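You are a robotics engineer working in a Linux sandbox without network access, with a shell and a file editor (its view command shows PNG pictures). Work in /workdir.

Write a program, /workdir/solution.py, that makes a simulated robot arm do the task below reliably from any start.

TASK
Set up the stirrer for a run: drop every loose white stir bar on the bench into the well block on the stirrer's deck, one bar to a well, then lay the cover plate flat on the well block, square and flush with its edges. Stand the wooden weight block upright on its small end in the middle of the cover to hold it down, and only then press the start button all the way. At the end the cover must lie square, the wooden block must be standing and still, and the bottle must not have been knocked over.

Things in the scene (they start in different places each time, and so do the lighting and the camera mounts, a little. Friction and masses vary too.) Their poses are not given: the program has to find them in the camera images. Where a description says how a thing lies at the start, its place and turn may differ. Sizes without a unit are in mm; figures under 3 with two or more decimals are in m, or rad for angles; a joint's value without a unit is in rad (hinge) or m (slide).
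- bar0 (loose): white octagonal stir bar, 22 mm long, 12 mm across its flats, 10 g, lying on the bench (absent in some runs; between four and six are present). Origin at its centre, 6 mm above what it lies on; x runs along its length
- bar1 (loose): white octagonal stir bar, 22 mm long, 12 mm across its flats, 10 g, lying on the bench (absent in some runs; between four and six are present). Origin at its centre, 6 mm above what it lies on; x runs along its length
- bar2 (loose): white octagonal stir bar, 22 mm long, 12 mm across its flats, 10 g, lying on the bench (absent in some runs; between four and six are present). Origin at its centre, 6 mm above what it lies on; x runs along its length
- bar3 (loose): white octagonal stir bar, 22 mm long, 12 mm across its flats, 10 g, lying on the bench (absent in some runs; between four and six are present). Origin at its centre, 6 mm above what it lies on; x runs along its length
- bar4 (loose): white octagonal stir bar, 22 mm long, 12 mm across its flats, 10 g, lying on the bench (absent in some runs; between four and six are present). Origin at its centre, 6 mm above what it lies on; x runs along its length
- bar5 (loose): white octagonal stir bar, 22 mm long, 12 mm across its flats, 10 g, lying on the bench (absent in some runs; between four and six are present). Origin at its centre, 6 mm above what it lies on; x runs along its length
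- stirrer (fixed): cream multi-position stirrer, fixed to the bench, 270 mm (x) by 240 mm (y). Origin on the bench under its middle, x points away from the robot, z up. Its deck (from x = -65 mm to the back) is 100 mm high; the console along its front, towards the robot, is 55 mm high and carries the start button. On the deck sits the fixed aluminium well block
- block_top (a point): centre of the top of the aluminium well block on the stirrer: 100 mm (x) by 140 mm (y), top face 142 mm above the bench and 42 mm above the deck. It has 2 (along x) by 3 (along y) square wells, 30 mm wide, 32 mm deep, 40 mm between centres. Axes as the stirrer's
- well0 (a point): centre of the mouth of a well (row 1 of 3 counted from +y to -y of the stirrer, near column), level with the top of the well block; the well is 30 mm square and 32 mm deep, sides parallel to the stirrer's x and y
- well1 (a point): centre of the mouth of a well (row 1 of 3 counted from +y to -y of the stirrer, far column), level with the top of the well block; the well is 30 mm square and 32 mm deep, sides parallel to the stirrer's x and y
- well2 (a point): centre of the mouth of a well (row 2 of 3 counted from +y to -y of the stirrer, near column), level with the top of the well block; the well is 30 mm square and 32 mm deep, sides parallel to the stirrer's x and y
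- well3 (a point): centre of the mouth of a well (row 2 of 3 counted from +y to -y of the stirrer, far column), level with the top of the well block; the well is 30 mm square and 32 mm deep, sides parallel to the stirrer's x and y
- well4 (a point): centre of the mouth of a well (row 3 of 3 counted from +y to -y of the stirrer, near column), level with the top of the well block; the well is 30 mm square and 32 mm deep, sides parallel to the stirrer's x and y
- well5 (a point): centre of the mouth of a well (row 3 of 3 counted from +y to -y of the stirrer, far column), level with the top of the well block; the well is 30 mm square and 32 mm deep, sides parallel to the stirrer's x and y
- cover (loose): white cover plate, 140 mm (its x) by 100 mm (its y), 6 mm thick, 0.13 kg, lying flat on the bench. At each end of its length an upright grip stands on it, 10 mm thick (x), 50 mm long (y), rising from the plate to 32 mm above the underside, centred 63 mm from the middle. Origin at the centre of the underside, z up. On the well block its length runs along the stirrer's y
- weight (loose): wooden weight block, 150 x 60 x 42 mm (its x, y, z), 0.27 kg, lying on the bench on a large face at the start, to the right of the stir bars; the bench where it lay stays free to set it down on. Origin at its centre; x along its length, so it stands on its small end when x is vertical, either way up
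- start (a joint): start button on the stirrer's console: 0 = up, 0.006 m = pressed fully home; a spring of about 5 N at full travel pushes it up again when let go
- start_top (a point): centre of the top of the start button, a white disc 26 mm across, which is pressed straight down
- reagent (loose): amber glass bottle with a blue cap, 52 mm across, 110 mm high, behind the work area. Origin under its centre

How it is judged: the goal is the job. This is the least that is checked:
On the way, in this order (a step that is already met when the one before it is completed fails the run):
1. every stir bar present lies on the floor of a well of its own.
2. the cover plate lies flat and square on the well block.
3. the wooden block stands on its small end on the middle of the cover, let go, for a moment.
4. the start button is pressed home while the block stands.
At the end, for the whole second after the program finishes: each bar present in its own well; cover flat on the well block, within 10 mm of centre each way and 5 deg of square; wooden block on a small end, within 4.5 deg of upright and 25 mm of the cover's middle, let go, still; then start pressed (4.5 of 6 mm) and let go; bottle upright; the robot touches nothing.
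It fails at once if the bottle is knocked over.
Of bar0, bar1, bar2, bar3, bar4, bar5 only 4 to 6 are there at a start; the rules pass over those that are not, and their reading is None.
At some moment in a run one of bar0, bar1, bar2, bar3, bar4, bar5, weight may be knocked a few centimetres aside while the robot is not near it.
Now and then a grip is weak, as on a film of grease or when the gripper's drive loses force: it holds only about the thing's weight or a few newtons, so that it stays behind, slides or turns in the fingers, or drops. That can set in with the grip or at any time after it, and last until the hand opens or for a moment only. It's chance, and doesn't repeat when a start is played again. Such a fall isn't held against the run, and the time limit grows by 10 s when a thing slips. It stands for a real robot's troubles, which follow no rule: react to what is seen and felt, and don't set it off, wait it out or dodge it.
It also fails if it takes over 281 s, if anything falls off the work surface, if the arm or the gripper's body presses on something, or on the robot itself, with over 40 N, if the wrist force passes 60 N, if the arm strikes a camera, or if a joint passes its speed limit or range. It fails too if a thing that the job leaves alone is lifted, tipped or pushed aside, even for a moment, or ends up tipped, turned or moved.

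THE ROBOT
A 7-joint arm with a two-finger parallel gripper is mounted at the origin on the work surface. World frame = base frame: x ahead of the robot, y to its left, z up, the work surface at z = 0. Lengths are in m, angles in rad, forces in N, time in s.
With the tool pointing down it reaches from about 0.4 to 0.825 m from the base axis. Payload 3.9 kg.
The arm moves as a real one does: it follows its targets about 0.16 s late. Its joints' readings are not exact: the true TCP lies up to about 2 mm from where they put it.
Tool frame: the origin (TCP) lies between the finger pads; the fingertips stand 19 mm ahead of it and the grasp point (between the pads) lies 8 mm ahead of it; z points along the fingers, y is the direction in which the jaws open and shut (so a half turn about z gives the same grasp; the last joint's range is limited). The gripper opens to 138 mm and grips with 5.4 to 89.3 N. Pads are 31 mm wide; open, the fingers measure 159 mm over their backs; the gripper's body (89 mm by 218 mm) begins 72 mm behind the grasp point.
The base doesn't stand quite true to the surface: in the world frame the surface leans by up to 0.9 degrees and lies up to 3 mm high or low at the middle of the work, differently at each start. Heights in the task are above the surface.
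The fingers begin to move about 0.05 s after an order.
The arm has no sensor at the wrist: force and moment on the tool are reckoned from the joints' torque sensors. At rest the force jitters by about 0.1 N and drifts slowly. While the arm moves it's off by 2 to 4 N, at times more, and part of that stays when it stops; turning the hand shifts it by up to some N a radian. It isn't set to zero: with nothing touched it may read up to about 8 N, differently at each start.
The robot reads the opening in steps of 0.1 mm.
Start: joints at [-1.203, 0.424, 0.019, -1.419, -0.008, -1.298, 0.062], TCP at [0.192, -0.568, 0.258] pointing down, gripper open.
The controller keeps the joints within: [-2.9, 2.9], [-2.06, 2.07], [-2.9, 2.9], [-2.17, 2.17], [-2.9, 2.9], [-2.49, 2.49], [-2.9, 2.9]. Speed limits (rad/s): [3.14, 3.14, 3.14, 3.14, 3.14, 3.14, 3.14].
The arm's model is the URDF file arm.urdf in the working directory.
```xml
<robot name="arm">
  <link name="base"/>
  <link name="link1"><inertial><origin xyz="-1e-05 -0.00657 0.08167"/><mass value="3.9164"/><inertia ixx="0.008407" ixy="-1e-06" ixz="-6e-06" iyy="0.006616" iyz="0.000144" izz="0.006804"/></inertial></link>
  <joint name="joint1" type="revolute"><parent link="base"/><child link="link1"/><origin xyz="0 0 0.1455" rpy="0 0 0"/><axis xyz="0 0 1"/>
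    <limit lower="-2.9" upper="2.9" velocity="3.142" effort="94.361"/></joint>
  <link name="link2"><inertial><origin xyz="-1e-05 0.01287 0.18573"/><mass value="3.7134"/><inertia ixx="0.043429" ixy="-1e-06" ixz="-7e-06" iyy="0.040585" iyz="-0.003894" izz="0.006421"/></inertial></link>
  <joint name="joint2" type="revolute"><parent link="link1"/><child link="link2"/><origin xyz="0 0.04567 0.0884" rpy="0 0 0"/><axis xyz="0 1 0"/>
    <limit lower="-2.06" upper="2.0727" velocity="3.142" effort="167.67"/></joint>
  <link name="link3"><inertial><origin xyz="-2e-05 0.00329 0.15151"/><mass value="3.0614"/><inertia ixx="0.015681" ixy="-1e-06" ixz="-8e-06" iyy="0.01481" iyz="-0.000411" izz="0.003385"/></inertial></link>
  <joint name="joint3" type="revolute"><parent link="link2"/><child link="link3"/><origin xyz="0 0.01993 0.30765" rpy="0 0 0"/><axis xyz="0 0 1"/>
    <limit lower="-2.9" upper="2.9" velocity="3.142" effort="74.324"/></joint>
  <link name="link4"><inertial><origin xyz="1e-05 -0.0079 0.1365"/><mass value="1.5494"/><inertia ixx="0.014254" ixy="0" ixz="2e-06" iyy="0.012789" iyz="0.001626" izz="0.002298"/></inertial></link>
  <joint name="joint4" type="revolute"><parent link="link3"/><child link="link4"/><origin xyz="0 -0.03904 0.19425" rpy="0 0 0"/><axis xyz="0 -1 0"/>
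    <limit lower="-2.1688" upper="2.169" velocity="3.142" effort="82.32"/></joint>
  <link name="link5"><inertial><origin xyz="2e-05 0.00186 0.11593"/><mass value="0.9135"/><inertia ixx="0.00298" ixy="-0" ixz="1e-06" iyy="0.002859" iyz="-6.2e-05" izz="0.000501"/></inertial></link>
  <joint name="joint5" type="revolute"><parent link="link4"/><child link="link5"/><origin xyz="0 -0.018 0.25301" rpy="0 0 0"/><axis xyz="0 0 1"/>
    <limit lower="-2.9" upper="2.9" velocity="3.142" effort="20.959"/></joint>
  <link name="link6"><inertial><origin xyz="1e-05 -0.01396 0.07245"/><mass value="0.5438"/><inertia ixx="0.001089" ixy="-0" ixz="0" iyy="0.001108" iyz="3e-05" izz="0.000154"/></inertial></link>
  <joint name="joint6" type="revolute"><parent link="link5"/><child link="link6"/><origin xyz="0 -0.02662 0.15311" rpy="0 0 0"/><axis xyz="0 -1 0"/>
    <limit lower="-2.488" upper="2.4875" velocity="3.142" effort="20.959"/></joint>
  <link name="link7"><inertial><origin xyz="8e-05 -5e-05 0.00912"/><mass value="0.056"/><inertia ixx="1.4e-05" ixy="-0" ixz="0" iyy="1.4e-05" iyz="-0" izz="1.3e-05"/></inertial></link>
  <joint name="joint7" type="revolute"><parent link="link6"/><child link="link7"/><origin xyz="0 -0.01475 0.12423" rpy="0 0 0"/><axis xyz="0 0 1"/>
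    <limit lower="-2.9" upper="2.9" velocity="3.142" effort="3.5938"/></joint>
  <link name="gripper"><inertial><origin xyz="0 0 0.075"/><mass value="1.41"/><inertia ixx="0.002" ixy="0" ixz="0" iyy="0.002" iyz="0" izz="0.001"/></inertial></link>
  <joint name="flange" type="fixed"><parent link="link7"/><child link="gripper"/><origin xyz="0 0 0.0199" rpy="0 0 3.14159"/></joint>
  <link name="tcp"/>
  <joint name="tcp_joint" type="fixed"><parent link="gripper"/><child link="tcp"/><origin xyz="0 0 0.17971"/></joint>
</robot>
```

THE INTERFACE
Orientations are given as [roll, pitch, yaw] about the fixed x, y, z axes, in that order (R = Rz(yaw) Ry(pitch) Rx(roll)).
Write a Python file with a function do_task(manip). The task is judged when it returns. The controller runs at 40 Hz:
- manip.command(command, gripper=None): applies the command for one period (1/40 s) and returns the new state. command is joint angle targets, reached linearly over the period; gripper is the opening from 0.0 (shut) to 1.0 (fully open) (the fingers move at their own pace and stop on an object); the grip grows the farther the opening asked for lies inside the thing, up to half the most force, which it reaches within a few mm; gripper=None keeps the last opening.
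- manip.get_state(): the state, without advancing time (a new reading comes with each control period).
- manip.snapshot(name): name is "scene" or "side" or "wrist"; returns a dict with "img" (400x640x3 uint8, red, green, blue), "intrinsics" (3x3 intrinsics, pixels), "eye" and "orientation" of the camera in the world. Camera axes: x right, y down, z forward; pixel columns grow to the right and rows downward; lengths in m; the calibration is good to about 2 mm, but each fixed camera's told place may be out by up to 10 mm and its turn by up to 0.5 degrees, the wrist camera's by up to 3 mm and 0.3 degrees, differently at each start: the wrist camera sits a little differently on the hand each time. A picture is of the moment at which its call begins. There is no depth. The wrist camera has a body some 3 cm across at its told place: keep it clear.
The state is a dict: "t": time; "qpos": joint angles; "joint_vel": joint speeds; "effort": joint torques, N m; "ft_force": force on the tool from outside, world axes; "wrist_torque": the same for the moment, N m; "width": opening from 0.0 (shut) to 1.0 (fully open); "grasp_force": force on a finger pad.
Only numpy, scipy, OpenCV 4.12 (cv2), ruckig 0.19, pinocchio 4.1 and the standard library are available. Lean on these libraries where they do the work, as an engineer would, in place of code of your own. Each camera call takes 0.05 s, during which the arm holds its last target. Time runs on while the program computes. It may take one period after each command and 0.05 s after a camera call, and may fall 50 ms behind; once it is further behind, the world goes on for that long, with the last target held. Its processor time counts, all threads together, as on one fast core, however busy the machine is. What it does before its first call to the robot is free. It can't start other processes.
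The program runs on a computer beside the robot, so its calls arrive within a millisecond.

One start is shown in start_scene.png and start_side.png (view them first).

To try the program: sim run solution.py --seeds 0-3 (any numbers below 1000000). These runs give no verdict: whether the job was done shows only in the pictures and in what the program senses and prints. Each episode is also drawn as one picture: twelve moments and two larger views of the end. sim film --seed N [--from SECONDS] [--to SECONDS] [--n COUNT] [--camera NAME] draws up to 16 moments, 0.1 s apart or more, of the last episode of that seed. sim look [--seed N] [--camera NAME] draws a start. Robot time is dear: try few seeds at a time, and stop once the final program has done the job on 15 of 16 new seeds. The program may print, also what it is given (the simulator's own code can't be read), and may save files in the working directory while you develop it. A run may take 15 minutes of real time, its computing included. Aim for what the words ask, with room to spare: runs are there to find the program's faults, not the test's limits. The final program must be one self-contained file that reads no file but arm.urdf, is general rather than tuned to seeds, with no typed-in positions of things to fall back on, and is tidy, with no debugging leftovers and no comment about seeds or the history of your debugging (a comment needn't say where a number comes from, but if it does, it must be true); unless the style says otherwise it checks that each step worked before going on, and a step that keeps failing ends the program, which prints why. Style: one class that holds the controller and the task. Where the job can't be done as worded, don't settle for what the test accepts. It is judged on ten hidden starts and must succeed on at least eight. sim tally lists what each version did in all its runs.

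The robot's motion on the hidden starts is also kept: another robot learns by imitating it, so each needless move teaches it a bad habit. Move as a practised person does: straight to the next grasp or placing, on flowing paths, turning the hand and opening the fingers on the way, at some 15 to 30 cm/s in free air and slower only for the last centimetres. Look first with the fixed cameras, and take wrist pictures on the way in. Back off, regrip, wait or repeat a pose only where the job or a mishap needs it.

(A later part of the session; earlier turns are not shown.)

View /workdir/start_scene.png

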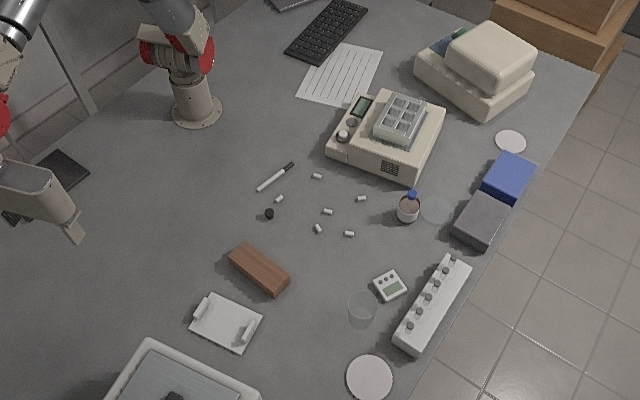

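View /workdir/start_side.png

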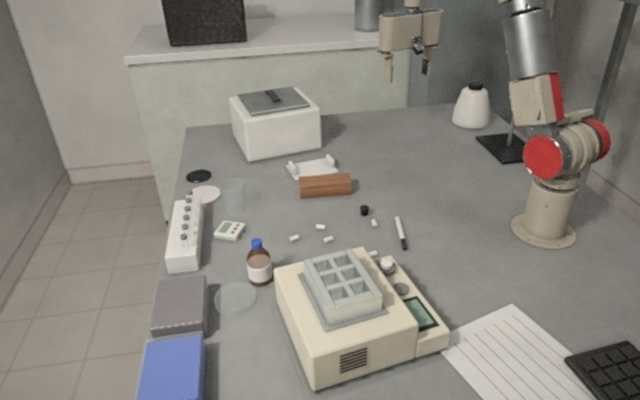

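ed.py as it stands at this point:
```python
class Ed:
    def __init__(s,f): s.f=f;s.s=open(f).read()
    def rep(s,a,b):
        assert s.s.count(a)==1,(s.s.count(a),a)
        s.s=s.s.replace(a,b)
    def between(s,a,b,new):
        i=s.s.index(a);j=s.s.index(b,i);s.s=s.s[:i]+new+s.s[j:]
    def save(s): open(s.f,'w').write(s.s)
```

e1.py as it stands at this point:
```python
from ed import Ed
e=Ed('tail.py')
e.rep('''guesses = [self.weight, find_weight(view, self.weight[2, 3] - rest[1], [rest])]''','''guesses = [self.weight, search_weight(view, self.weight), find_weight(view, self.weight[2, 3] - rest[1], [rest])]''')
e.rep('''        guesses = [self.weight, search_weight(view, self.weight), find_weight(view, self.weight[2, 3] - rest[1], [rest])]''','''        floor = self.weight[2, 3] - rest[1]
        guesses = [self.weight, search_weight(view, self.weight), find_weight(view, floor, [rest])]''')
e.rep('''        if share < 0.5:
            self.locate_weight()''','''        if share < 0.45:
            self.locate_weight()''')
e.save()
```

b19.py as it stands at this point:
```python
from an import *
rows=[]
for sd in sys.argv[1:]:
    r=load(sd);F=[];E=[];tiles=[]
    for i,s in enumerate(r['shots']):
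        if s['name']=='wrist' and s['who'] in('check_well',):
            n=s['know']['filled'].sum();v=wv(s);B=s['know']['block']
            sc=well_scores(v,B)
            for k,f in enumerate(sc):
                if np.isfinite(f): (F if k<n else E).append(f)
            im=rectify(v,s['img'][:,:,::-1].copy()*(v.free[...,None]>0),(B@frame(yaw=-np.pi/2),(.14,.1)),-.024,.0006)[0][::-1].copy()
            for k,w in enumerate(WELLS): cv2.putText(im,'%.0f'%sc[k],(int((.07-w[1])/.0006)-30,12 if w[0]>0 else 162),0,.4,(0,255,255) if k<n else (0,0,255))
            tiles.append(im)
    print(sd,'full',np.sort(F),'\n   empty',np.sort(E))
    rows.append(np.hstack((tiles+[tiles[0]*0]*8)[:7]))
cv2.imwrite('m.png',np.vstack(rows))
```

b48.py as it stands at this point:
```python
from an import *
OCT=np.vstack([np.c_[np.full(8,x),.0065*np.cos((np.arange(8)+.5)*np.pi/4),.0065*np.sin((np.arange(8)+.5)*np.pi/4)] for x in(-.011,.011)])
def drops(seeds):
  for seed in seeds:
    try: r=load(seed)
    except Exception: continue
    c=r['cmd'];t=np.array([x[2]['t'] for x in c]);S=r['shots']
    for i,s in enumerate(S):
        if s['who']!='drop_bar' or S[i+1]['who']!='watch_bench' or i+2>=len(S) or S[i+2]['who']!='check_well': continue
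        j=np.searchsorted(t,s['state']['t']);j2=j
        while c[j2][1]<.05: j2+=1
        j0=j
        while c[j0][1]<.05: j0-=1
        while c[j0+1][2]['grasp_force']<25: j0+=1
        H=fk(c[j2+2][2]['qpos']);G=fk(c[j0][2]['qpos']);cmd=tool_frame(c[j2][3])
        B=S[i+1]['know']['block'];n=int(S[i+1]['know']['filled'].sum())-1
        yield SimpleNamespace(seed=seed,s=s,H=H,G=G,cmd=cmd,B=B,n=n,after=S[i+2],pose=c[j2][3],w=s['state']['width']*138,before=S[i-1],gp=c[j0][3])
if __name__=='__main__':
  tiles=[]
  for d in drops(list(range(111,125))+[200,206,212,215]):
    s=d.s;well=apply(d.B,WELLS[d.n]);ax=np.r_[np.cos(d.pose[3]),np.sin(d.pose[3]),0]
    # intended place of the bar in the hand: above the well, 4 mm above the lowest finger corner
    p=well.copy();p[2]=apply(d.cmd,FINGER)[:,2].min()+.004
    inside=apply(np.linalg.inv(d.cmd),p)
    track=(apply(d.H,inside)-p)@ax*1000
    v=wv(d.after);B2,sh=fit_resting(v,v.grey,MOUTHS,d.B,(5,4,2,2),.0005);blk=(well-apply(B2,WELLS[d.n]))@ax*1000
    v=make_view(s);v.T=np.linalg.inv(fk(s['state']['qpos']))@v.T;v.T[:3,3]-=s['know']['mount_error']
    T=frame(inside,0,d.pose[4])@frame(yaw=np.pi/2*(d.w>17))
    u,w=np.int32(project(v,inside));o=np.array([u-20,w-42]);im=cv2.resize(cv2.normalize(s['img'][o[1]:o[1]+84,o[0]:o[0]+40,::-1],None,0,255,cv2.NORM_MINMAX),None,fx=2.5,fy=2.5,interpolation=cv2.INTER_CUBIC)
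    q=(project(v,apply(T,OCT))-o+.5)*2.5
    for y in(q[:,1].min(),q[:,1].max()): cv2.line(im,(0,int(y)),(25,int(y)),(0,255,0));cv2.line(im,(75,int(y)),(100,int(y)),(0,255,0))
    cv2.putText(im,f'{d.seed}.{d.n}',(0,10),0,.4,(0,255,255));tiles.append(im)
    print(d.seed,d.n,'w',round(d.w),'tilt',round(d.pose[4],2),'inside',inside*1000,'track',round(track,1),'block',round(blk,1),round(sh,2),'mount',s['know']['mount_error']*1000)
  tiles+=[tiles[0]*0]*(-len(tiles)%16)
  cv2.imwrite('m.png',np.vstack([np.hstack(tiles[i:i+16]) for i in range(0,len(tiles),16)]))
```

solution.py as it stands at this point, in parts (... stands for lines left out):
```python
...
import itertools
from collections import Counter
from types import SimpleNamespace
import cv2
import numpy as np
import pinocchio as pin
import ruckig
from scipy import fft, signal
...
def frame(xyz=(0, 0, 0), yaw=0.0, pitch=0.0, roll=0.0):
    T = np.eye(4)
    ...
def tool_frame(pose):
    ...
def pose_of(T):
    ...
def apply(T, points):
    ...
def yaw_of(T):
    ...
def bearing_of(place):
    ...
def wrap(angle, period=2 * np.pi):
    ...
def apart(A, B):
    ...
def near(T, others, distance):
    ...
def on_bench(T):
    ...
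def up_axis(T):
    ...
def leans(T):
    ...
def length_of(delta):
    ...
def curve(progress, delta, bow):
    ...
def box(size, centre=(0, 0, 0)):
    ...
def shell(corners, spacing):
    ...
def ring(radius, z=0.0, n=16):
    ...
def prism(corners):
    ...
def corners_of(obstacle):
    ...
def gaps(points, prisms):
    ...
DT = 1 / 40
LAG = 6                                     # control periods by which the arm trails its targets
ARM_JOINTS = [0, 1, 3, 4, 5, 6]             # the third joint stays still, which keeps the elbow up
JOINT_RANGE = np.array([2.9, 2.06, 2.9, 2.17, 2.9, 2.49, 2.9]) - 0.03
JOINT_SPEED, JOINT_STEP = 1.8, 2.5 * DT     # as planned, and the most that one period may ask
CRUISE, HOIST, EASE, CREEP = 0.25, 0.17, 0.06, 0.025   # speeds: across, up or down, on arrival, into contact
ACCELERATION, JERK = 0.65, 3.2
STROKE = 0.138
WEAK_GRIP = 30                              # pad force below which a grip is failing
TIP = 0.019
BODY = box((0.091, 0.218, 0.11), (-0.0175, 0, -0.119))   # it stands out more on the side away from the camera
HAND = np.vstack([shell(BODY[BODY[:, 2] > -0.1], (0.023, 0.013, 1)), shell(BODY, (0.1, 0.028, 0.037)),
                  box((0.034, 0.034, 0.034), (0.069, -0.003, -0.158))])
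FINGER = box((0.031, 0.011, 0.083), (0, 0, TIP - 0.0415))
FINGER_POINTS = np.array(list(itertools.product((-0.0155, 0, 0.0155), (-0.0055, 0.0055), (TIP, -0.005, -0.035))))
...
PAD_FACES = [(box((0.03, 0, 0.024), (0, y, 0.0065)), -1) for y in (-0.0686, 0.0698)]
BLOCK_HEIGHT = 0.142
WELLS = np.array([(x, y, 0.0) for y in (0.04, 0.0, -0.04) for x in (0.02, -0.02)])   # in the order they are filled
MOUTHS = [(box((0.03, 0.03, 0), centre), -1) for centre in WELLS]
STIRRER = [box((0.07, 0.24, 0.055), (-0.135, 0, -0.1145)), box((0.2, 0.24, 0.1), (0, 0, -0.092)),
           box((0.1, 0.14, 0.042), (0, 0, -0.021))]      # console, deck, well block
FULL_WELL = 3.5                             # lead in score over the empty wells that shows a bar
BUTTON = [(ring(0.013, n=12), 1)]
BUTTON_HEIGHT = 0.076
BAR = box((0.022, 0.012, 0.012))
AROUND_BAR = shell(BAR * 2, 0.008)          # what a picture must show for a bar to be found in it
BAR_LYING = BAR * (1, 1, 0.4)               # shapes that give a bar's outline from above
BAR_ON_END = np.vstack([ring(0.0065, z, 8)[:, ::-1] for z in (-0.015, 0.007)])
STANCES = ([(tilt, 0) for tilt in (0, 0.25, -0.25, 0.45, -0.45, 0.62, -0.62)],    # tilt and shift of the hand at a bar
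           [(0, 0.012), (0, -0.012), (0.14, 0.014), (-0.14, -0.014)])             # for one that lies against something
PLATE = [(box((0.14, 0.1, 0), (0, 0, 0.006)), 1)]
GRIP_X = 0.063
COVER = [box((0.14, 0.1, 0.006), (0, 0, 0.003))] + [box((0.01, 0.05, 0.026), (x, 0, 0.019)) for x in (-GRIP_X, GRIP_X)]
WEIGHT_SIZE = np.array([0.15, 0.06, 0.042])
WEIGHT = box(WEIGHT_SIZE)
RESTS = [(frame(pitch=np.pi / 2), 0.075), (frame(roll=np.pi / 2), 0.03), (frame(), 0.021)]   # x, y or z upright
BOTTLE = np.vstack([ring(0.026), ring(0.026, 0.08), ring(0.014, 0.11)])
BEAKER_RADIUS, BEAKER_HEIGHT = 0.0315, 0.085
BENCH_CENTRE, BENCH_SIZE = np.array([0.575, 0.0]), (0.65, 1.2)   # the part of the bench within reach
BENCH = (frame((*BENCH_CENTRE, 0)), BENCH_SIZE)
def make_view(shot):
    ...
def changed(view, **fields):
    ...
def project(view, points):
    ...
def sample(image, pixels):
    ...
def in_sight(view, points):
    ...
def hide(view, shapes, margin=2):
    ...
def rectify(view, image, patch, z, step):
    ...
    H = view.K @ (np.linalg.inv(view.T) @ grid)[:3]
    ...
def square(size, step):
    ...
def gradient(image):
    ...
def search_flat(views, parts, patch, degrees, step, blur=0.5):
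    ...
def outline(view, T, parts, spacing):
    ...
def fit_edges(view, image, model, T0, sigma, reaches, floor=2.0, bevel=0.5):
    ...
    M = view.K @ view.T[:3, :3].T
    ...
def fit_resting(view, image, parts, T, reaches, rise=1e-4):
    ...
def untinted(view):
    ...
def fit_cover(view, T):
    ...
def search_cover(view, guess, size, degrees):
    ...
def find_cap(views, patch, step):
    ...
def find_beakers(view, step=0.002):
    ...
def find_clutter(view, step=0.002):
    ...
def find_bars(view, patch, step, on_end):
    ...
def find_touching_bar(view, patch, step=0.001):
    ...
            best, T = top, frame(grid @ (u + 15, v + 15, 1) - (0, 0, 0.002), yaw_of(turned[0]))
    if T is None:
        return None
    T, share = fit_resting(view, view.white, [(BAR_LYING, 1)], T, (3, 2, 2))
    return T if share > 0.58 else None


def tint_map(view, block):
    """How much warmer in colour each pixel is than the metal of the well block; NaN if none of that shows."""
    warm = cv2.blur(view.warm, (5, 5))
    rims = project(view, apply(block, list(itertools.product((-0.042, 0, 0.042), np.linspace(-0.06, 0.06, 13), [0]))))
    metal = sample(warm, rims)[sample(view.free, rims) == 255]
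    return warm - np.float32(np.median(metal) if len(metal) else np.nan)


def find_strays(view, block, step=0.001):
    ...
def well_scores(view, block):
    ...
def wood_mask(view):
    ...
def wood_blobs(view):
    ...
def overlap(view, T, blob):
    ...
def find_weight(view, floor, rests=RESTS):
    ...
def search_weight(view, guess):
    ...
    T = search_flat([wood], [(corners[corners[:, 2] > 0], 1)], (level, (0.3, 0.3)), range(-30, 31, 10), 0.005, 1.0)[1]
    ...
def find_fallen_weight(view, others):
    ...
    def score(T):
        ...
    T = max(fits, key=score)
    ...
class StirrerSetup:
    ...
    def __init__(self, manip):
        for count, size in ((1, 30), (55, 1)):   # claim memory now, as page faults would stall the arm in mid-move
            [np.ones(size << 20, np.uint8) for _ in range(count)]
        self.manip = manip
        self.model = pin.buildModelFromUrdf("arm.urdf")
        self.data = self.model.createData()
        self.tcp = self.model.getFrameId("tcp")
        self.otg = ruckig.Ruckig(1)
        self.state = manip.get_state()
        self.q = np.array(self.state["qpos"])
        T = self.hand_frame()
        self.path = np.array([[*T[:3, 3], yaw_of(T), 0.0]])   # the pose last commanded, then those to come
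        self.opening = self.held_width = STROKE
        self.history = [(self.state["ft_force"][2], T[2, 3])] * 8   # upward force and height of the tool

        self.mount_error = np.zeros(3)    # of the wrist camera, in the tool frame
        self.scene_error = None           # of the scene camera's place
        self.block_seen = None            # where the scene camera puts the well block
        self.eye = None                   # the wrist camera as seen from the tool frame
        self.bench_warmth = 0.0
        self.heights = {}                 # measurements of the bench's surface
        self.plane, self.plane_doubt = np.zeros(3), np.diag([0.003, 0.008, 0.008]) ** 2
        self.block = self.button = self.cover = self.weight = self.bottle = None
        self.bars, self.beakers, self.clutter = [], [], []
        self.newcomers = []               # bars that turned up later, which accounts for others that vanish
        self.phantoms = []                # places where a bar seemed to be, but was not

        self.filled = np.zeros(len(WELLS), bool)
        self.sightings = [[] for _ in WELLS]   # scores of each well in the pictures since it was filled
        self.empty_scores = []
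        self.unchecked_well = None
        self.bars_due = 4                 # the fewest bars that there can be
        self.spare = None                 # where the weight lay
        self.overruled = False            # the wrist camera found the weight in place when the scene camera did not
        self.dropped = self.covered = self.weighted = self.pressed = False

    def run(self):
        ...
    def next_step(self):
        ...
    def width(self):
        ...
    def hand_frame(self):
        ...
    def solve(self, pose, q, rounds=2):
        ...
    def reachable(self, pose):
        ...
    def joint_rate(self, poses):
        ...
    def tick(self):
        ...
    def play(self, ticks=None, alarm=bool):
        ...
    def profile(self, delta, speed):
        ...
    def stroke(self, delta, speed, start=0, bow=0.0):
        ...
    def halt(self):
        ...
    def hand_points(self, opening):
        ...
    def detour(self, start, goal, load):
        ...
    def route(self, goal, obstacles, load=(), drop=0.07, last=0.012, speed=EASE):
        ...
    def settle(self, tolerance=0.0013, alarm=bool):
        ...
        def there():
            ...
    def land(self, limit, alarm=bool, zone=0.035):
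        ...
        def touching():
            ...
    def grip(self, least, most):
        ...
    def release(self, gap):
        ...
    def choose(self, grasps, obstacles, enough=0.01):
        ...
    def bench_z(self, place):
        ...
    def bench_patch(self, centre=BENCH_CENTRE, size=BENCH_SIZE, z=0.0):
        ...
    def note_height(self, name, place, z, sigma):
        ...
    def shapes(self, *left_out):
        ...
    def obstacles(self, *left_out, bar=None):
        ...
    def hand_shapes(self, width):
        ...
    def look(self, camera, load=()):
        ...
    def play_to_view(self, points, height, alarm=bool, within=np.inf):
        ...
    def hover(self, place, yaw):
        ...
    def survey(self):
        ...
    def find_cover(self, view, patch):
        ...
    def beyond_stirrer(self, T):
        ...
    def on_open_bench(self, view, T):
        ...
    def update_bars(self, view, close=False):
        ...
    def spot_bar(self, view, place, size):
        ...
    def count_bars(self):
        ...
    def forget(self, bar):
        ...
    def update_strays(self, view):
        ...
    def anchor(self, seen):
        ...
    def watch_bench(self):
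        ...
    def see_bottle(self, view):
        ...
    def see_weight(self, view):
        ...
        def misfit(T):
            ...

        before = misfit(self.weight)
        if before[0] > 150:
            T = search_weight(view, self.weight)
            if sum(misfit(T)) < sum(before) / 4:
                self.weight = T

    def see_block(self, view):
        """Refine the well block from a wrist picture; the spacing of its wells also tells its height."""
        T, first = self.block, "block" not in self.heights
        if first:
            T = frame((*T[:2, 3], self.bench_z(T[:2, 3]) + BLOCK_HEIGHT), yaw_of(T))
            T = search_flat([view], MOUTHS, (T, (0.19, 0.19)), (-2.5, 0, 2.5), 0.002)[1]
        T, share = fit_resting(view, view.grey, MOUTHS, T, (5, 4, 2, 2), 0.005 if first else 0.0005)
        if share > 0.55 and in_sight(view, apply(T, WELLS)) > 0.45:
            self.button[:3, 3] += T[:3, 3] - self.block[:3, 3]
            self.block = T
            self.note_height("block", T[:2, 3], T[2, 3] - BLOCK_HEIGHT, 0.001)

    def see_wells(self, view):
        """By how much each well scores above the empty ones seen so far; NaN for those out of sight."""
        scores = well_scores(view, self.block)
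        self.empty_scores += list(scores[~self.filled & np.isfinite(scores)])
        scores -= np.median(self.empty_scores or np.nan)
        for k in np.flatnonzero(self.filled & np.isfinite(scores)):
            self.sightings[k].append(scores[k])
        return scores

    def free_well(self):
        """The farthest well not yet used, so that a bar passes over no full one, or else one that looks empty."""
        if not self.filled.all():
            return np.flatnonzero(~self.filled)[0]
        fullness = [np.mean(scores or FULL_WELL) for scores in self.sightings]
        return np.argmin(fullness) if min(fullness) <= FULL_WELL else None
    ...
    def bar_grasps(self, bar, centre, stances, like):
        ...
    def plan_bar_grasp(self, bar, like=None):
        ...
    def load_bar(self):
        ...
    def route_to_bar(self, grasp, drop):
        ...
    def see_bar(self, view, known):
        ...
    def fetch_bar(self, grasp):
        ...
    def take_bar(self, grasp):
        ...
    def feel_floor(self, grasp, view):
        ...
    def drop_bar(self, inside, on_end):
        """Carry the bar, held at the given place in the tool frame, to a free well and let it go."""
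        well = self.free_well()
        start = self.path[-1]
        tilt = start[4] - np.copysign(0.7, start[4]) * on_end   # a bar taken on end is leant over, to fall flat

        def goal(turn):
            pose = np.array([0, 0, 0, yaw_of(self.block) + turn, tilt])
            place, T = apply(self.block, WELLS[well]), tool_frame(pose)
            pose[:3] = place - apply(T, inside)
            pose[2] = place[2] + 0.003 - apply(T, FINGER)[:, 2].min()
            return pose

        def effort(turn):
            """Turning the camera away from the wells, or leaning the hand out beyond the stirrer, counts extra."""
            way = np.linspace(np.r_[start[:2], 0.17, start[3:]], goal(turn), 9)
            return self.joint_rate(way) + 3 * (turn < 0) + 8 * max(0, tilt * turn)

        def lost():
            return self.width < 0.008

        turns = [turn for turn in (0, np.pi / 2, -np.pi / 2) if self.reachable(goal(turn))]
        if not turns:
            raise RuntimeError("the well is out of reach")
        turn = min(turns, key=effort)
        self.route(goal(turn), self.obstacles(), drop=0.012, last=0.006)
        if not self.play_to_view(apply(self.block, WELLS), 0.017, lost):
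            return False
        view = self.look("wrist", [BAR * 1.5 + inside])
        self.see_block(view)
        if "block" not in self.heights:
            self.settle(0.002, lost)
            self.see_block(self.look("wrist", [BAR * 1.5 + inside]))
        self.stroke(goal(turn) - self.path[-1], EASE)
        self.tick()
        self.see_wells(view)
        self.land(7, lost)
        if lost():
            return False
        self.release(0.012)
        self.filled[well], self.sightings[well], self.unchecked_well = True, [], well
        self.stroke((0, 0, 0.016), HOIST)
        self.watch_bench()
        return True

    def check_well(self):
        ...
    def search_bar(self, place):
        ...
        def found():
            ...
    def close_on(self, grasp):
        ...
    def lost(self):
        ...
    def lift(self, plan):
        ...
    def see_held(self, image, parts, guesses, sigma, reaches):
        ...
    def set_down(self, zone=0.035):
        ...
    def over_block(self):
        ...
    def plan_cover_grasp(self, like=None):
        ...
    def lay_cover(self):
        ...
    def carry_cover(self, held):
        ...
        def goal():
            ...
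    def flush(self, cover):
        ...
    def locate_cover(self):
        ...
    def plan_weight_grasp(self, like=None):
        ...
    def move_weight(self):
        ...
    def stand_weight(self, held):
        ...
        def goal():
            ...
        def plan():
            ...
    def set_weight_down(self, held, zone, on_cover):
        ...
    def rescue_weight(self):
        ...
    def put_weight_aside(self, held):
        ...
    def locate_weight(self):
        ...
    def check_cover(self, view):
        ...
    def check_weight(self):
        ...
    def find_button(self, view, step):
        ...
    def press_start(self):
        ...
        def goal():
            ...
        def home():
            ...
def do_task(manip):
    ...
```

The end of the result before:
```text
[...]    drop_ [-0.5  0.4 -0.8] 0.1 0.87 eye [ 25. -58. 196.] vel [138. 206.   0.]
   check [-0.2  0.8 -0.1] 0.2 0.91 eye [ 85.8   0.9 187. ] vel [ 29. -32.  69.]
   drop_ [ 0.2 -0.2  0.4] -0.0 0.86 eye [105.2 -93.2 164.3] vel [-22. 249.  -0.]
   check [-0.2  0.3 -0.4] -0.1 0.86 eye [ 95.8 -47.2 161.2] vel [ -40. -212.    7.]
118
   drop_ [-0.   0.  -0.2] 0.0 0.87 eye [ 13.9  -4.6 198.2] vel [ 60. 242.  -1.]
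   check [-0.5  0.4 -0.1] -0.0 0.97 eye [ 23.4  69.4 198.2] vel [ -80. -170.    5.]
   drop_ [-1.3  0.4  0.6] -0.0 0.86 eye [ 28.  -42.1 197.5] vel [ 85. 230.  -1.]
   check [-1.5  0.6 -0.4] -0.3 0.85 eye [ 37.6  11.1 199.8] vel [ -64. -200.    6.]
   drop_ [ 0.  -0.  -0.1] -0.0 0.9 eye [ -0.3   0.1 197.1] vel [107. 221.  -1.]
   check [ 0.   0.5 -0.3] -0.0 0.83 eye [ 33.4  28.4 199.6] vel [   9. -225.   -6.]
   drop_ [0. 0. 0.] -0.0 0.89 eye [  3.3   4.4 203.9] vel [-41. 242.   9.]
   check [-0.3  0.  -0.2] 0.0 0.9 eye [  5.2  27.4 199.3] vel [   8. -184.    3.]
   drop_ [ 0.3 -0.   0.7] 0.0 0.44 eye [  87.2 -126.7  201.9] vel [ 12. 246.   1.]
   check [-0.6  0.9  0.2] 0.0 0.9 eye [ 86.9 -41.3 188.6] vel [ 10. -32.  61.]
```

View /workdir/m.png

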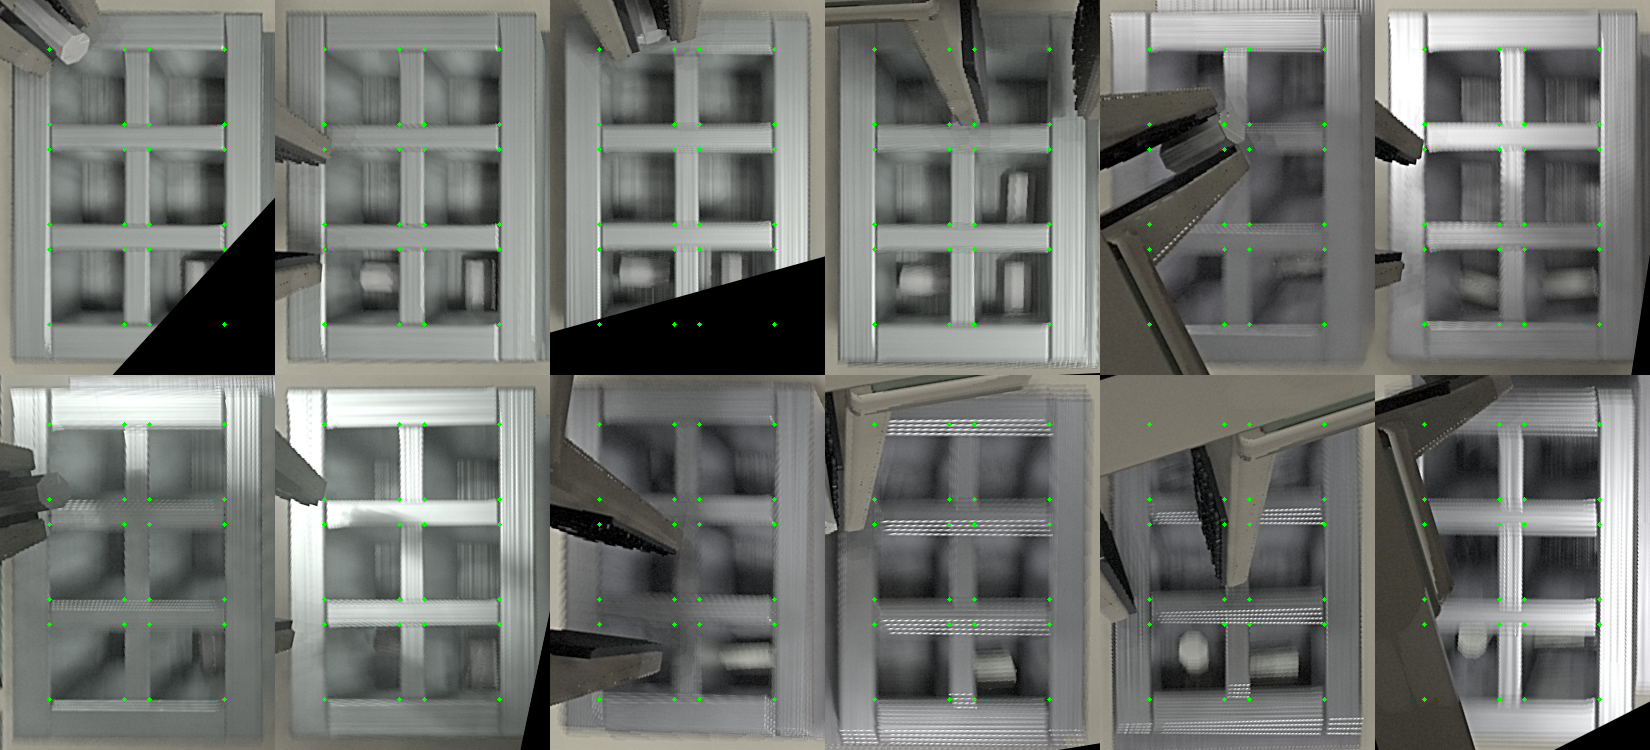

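```bash
cd /workdir && export OPENBLAS_NUM_THREADS=1; cat > e1.py <<'E'
from ed import Ed
e=Ed('head.py')
e.rep('''def tint_map(view, block):''','''def held_bar_shift(views, T):
    """How far along its length a held bar lies from a frame in the hand, by the edges that its ends make."""
    shifts = np.linspace(-0.006, 0.006, 49)
    ends = apply(T, box((0.0215, 0.003, 0.0115))) + shifts[:, None, None] * T[:3, 0]
    score = np.zeros(len(shifts))
    for view in views:
        edges = np.abs(cv2.Sobel(np.log(view.grey + 10), cv2.CV_32F, 0, 1))
        score += np.sqrt(sample(edges, project(view, apply(view.hand, ends)))).sum(1)
    return shifts[np.argmax(score * np.exp(-(shifts / 0.012) ** 2))]


def tint_map(view, block):''')
e.save()
e=Ed('tail.py')
e.between('''    def see_block(self, view):''','''    def see_wells(self, view):''','''    def see_block(self, view):
        """Refine the well block from a wrist picture; where enough wells show, their spacing also tells its height."""
        T = self.block.copy()
        if not self.block_heights:
            T[2, 3] = self.bench_z(T[:2, 3]) + BLOCK_HEIGHT
            T = search_flat([view], MOUTHS, (T, (0.19, 0.19)), (-2.5, 0, 2.5), 0.002)[1]
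        if in_sight(view, apply(T, WELLS)) > 0.45:
            fit, share = fit_resting(view, view.grey, MOUTHS, T, (5, 4, 2, 2), 0.005)
            if share > 0.55:
                T = fit
                self.block_heights.append(T[2, 3])
        if not self.block_heights:
            return
        T[2, 3] = np.median(self.block_heights)
        sigma = (0.003, 0.003, 1e-5, 1e-4, 1e-4, 0.002)
        T, share = fit_edges(view, view.grey, outline(view, T, MOUTHS, 4), T, sigma, (5, 3, 2))
        if share > 0.3:
            self.button[:3, 3] += T[:3, 3] - self.block[:3, 3]
            self.block = T
            self.note_height("block", T[:2, 3], T[2, 3] - BLOCK_HEIGHT, 0.001)

''')
e.rep('''        self.eye = None ''','''        self.block_heights = []           # of its top, as each wrist picture had it
        self.eye = None ''')
e.between('''        view = self.look("wrist", [BAR * 1.5 + inside])''','''        self.land(7, lost)''','''        view = self.look("wrist", [BAR * 1.5 + inside])
        self.see_block(view)
        self.stroke(goal(turn) - self.path[-1], EASE)
        self.tick()
        self.see_wells(view)

        # A bar that clips the rim would land on end, so it is lined up in a sharp picture from the last centimetre.
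        self.play(alarm=lambda: lost() or np.linalg.norm(self.path[0, :3] - self.path[-1, :3]) < 0.009)
        if lost():
            return False
        close = self.look("wrist", [BAR * 1.5 + inside])
        self.see_block(close)
        if self.width < 0.016 and not on_end:
            bar = frame(inside, 0, tilt)
            inside = apply(bar, (held_bar_shift([view, close], bar), 0, 0))
        self.stroke(goal(turn) - self.path[-1], EASE)
''')
e.save()
E
python e1.py; cat head.py tail.py > solution.py; sed -n '/def drop_bar/,/def check_well/p' tail.py
sed -i 's/^    u,w=np.int32(project(v,inside))/    v.hand=np.eye(4);sft=held_bar_shift([v],T) if d.w<16 else 0;T=T@frame((sft,0,0))\n    u,w=np.int32(project(v,inside))/; s/f.{d.seed}.{d.n}.,/f"{d.seed}.{d.n} {sft*1000:.1f}",/' b48.py; python b48.py > /dev/null
```

View /workdir/m.png

```text
    def drop_bar(self, inside, on_end):
        """Carry the bar, held at the given place in the tool frame, to a free well and let it go."""
        well = self.free_well()
        start = self.path[-1]
        tilt = start[4] - np.copysign(0.7, start[4]) * on_end   # a bar taken on end is leant over, to fall flat

        def goal(turn):
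            pose = np.array([0, 0, 0, yaw_of(self.block) + turn, tilt])
            place, T = apply(self.block, WELLS[well]), tool_frame(pose)
            pose[:3] = place - apply(T, inside)
            pose[2] = place[2] + 0.003 - apply(T, FINGER)[:, 2].min()
            return pose

        def effort(turn):
            """Turning the camera away from the wells, or leaning the hand out beyond the stirrer, counts extra."""
            way = np.linspace(np.r_[start[:2], 0.17, start[3:]], goal(turn), 9)
            return self.joint_rate(way) + 3 * (turn < 0) + 8 * max(0, tilt * turn)

        def lost():
            return self.width < 0.008

        turns = [turn for turn in (0, np.pi / 2, -np.pi / 2) if self.reachable(goal(turn))]
        if not turns:
            raise RuntimeError("the well is out of reach")
        turn = min(turns, key=effort)
        self.route(goal(turn), self.obstacles(), drop=0.012, last=0.006)
        if not self.play_to_view(apply(self.block, WELLS), 0.017, lost):
            return False
        view = self.look("wrist", [BAR * 1.5 + inside])
        self.see_block(view)
        self.stroke(goal(turn) - self.path[-1], EASE)
        self.tick()
        self.see_wells(view)

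        # A bar that clips the rim would land on end, so it is lined up in a sharp picture from the last centimetre.
        self.play(alarm=lambda: lost() or np.linalg.norm(self.path[0, :3] - self.path[-1, :3]) < 0.009)
        if lost():
            return False
        close = self.look("wrist", [BAR * 1.5 + inside])
        self.see_block(close)
        if self.width < 0.016 and not on_end:
            bar = frame(inside, 0, tilt)
            inside = apply(bar, (held_bar_shift([view, close], bar), 0, 0))
        self.stroke(goal(turn) - self.path[-1], EASE)
        self.land(7, lost)
        if lost():
            return False
        self.release(0.012)
        self.filled[well], self.sightings[well], self.unchecked_well = True, [], well
        self.stroke((0, 0, 0.016), HOIST)
        self.watch_bench()
        return True

    def check_well(self):
```

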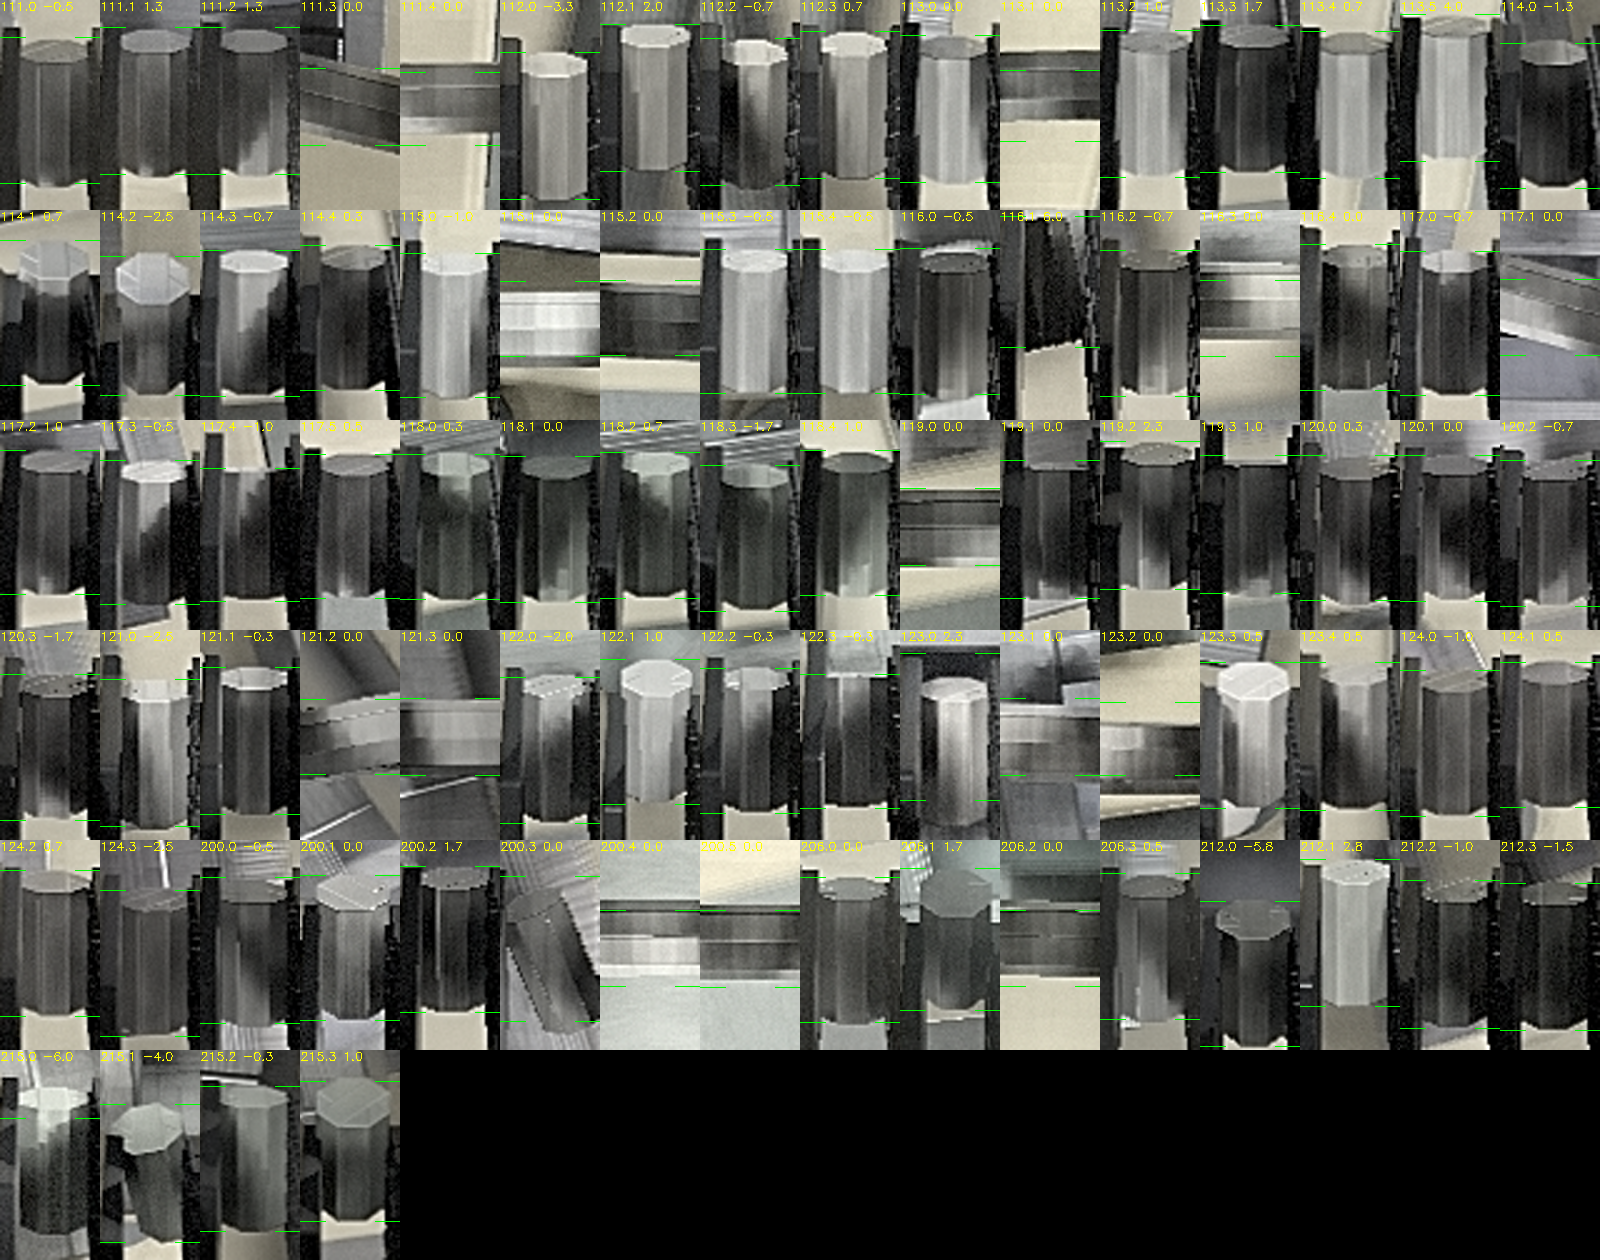

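```bash
cd /workdir && export OPENBLAS_NUM_THREADS=1; cat > b50.py <<'E'
from b48 import *
D=[]
for d in drops(list(range(111,125))+[200,206,212,215]):
    if d.w>=15.5 or (d.seed,d.n) in((215,1),(116,1)): continue
    s=d.s;p=apply(d.B,WELLS[d.n]);p[2]=apply(d.cmd,FINGER)[:,2].min()+.004
    inside=apply(np.linalg.inv(d.cmd),p)
    v=make_view(s);v.T=np.linalg.inv(fk(s['state']['qpos']))@v.T;v.T[:3,3]-=s['know']['mount_error'];v.hand=np.eye(4)
    T=frame(inside,0,d.pose[4]);ref=held_bar_shift([v],T)*1000
    ref={(123,0):-2,(215,0):-1}.get((d.seed,d.n),ref);D.append((d,v,T,ref))
def f(v,T,L,H,c,cap,dil,sig):
    shifts=np.linspace(-.006,.006,49)
    pts=np.array([(x*L/2,y,z*H/2) for x,z in((-1,1),(1,1),(1,-1)) for y in(-.0015,0,.0015)])
    ends=apply(T,pts)+shifts[:,None,None]*T[:3,0]
    e=np.abs(cv2.Sobel(np.log(v.grey+10),cv2.CV_32F,0,1))
    if dil: e=cv2.blur(e,(3,dil))
    x=sample(e,project(v,ends)).reshape(49,3,3).mean(2)
    sc=np.log(np.minimum(x,cap)+c).sum(1)-(shifts/sig)**2/2
    k=np.argmax(sc);return shifts[k]*1000,sc[k]-sc[np.abs(shifts-shifts[k])>.0022].max()
for L,H,c,cap,dil,sig in itertools.product((.0205,.0212,.0218),(.011,),(.1,.3),(1,3),(0,3),(.003,)):
    r=np.array([f(v,T,L,H,c,cap,dil,sig) for d,v,T,ref in D]);e=r[:,0]-[x[3] for x in D]
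    print(L,c,cap,dil,'mean',e.mean().round(2),'margin',np.percentile(r[:,1],[5,20,50]),[(D[i][0].seed,D[i][0].n,round(float(e[i]),1)) for i in np.flatnonzero(abs(e)>1.4)])
E
python b50.py; python b19.py 212 215
```

View /workdir/m.png

```text
0.0205 0.1 1 0 mean 0.77 margin [0.2 0.6 1.2] [(114, 2, 1.8), (118, 2, -3.5), (118, 3, 4.5), (123, 0, 4.5), (123, 4, -3.5), (124, 3, 1.5), (212, 0, 8.5), (212, 3, 1.5), (215, 0, 1.5), (215, 3, 1.5)]
0.0205 0.1 1 3 mean 0.58 margin [0.2 0.7 1.2] [(114, 0, 1.5), (118, 2, -4.0), (118, 3, 4.5), (123, 0, 4.5), (123, 4, -3.8), (200, 1, 1.5), (215, 0, 1.5), (215, 3, 1.5)]
0.0205 0.1 3 0 mean 0.47 margin [0.2 0.7 1.5] [(114, 1, -3.0), (117, 4, -3.0), (118, 0, -5.8), (118, 2, -4.8), (122, 0, 1.7), (122, 3, -1.7), (123, 0, 4.8), (123, 4, -3.5), (212, 0, 8.5), (215, 0, 1.5)]
0.0205 0.1 3 3 mean 0.36 margin [0.2 0.7 1.4] [(114, 1, -2.8), (117, 4, -3.0), (118, 2, -5.0), (118, 3, 6.3), (122, 3, -2.2), (123, 0, 5.0), (123, 4, -5.2), (215, 0, -5.0)]
0.0205 0.3 1 0 mean 0.64 margin [0.2 0.5 1. ] [(113, 5, -3.5), (114, 2, 1.8), (118, 2, -3.5), (123, 0, 4.5), (123, 4, -3.5), (124, 3, 1.5), (212, 0, 8.5), (212, 3, 1.5), (215, 0, 1.5), (215, 3, 1.5)]
0.0205 0.3 1 3 mean 0.53 margin [0.1 0.6 1. ] [(113, 5, -3.5), (114, 0, 1.5), (114, 1, -2.5), (118, 2, -4.0), (122, 0, 1.7), (123, 0, 4.5), (123, 4, -3.8), (200, 1, 1.5), (212, 0, 8.0), (215, 0, 1.5)]
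0.0205 0.3 3 0 mean 0.54 margin [0.2 0.6 1.2] [(113, 5, -3.5), (114, 1, -3.0), (117, 4, -3.0), (118, 2, -4.8), (122, 0, 1.7), (123, 0, 4.8), (123, 4, -3.5), (212, 0, 8.5), (215, 0, 1.5)]
0.0205 0.3 3 3 mean 0.41 margin [0.3 0.6 1.1] [(113, 5, -3.5), (114, 1, -2.8), (117, 4, -3.0), (118, 2, -5.0), (122, 0, 1.5), (122, 3, -2.2), (123, 0, 5.0), (123, 4, -5.2), (212, 0, 8.0), (215, 0, 1.5)]
0.0212 0.1 1 0 mean 0.43 margin [0.3 0.6 1.2] [(118, 2, -3.8), (118, 3, 4.8), (122, 0, 1.5), (123, 0, 4.5), (123, 4, -4.0), (212, 0, 8.0)]
0.0212 0.1 1 3 mean 0.17 margin [0.1 0.6 1.2] [(117, 0, -4.0), (118, 2, -3.8), (123, 0, 4.0), (123, 4, -4.2)]
0.0212 0.1 3 0 mean 0.2 margin [0.1 0.7 1.4] [(114, 1, -3.0), (118, 2, -4.0), (122, 3, -2.2), (123, 0, 4.5), (123, 4, -4.0), (212, 0, 8.0), (215, 0, -5.0)]
0.0212 0.1 3 3 mean 0.09 margin [0.2 0.7 1.5] [(114, 1, -3.0), (117, 0, -5.0), (117, 4, -1.5), (118, 2, -4.8), (118, 3, 6.3), (122, 3, -2.0), (123, 0, 4.8), (123, 4, -4.2)]
0.0212 0.3 1 0 mean 0.36 margin [0.2 0.5 1. ] [(118, 2, -3.8), (122, 0, 1.5), (123, 0, 4.5), (123, 4, -4.0), (212, 0, 8.0)]
0.0212 0.3 1 3 mean 0.24 margin [0.2 0.5 1. ] [(113, 5, -4.2), (114, 1, -2.8), (118, 2, -3.8), (123, 0, 4.0), (123, 4, -4.2), (212, 0, 8.0)]
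0.0212 0.3 3 0 mean 0.25 margin [0.1 0.6 1.2] [(113, 5, -3.8), (114, 1, -3.0), (117, 4, -2.0), (118, 2, -4.0), (123, 0, 4.5), (123, 4, -4.0), (212, 0, 8.0)]
0.0212 0.3 3 3 mean 0.13 margin [0.2 0.5 1.2] [(113, 5, -4.2), (114, 1, -3.0), (117, 4, -1.5), (118, 2, -4.8), (122, 3, -2.0), (123, 0, 4.8), (123, 4, -4.8), (212, 0, 8.0)]
0.0218 0.1 1 0 mean -0.11 margin [0.1 0.4 1.1] [(113, 5, -4.2), (116, 4, -4.0), (118, 2, -4.0), (122, 2, 4.2), (123, 0, 3.8), (123, 4, -4.0), (212, 1, -4.8)]
0.0218 0.1 1 3 mean -0.05 margin [0.1 0.4 1.1] [(113, 5, -4.2), (117, 0, -3.8), (118, 2, -4.0), (123, 0, 3.8), (123, 4, -4.0), (212, 0, 7.8)]
0.0218 0.1 3 0 mean -0.12 margin [0.2 0.5 1.5] [(112, 2, 3.2), (113, 5, -4.2), (114, 0, -4.2), (117, 0, -4.0), (118, 2, -4.0), (123, 0, 4.2), (123, 4, -4.0)]
0.0218 0.1 3 3 mean -0.33 margin [0.1 0.5 1.4] [(113, 5, -4.2), (114, 1, -6.8), (117, 0, -4.5), (118, 2, -4.5), (118, 3, 5.5), (122, 3, -2.5), (123, 0, 4.5), (123, 4, -4.5), (200, 2, -4.5)]
0.0218 0.3 1 0 mean 0.02 margin [0.2 0.5 0.9] [(113, 5, -4.2), (118, 2, -4.0), (123, 0, 3.8), (123, 4, -4.0), (212, 0, 7.8), (212, 1, -4.8)]
0.0218 0.3 1 3 mean 0.03 margin [0.2 0.4 0.9] [(113, 5, -4.2), (118, 2, -4.0), (123, 0, 3.8), (123, 4, -4.0), (212, 0, 7.5)]
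0.0218 0.3 3 0 mean 0.2 margin [0.1 0.5 1.2] [(112, 0, 4.0), (112, 2, 3.2), (113, 5, -4.2), (118, 2, -4.0), (123, 0, 4.2), (123, 4, -4.0), (212, 0, 7.8)]
0.0218 0.3 3 3 mean -0.18 margin [0.1 0.4 1.2] [(113, 5, -4.2), (114, 1, -3.2), (117, 0, -4.5), (118, 2, -4.5), (118, 3, 5.5), (122, 3, -2.2), (123, 0, 4.5), (123, 4, -4.5), (200, 2, -4.5), (212, 0, 7.5)]
212 full [26.8 26.9 27.1 27.4 27.7 30.9 32.7 35.8] 
   empty [ 5.3  6.2  7.9  8.1 10.5 15.6 18.6]
215 full [14.1 14.7 17.7 20.4 23.1 24.6 26.2] 
   empty [2.6 3.6 6.8 7.4 8.1 8.8 9.2 9.6]
```

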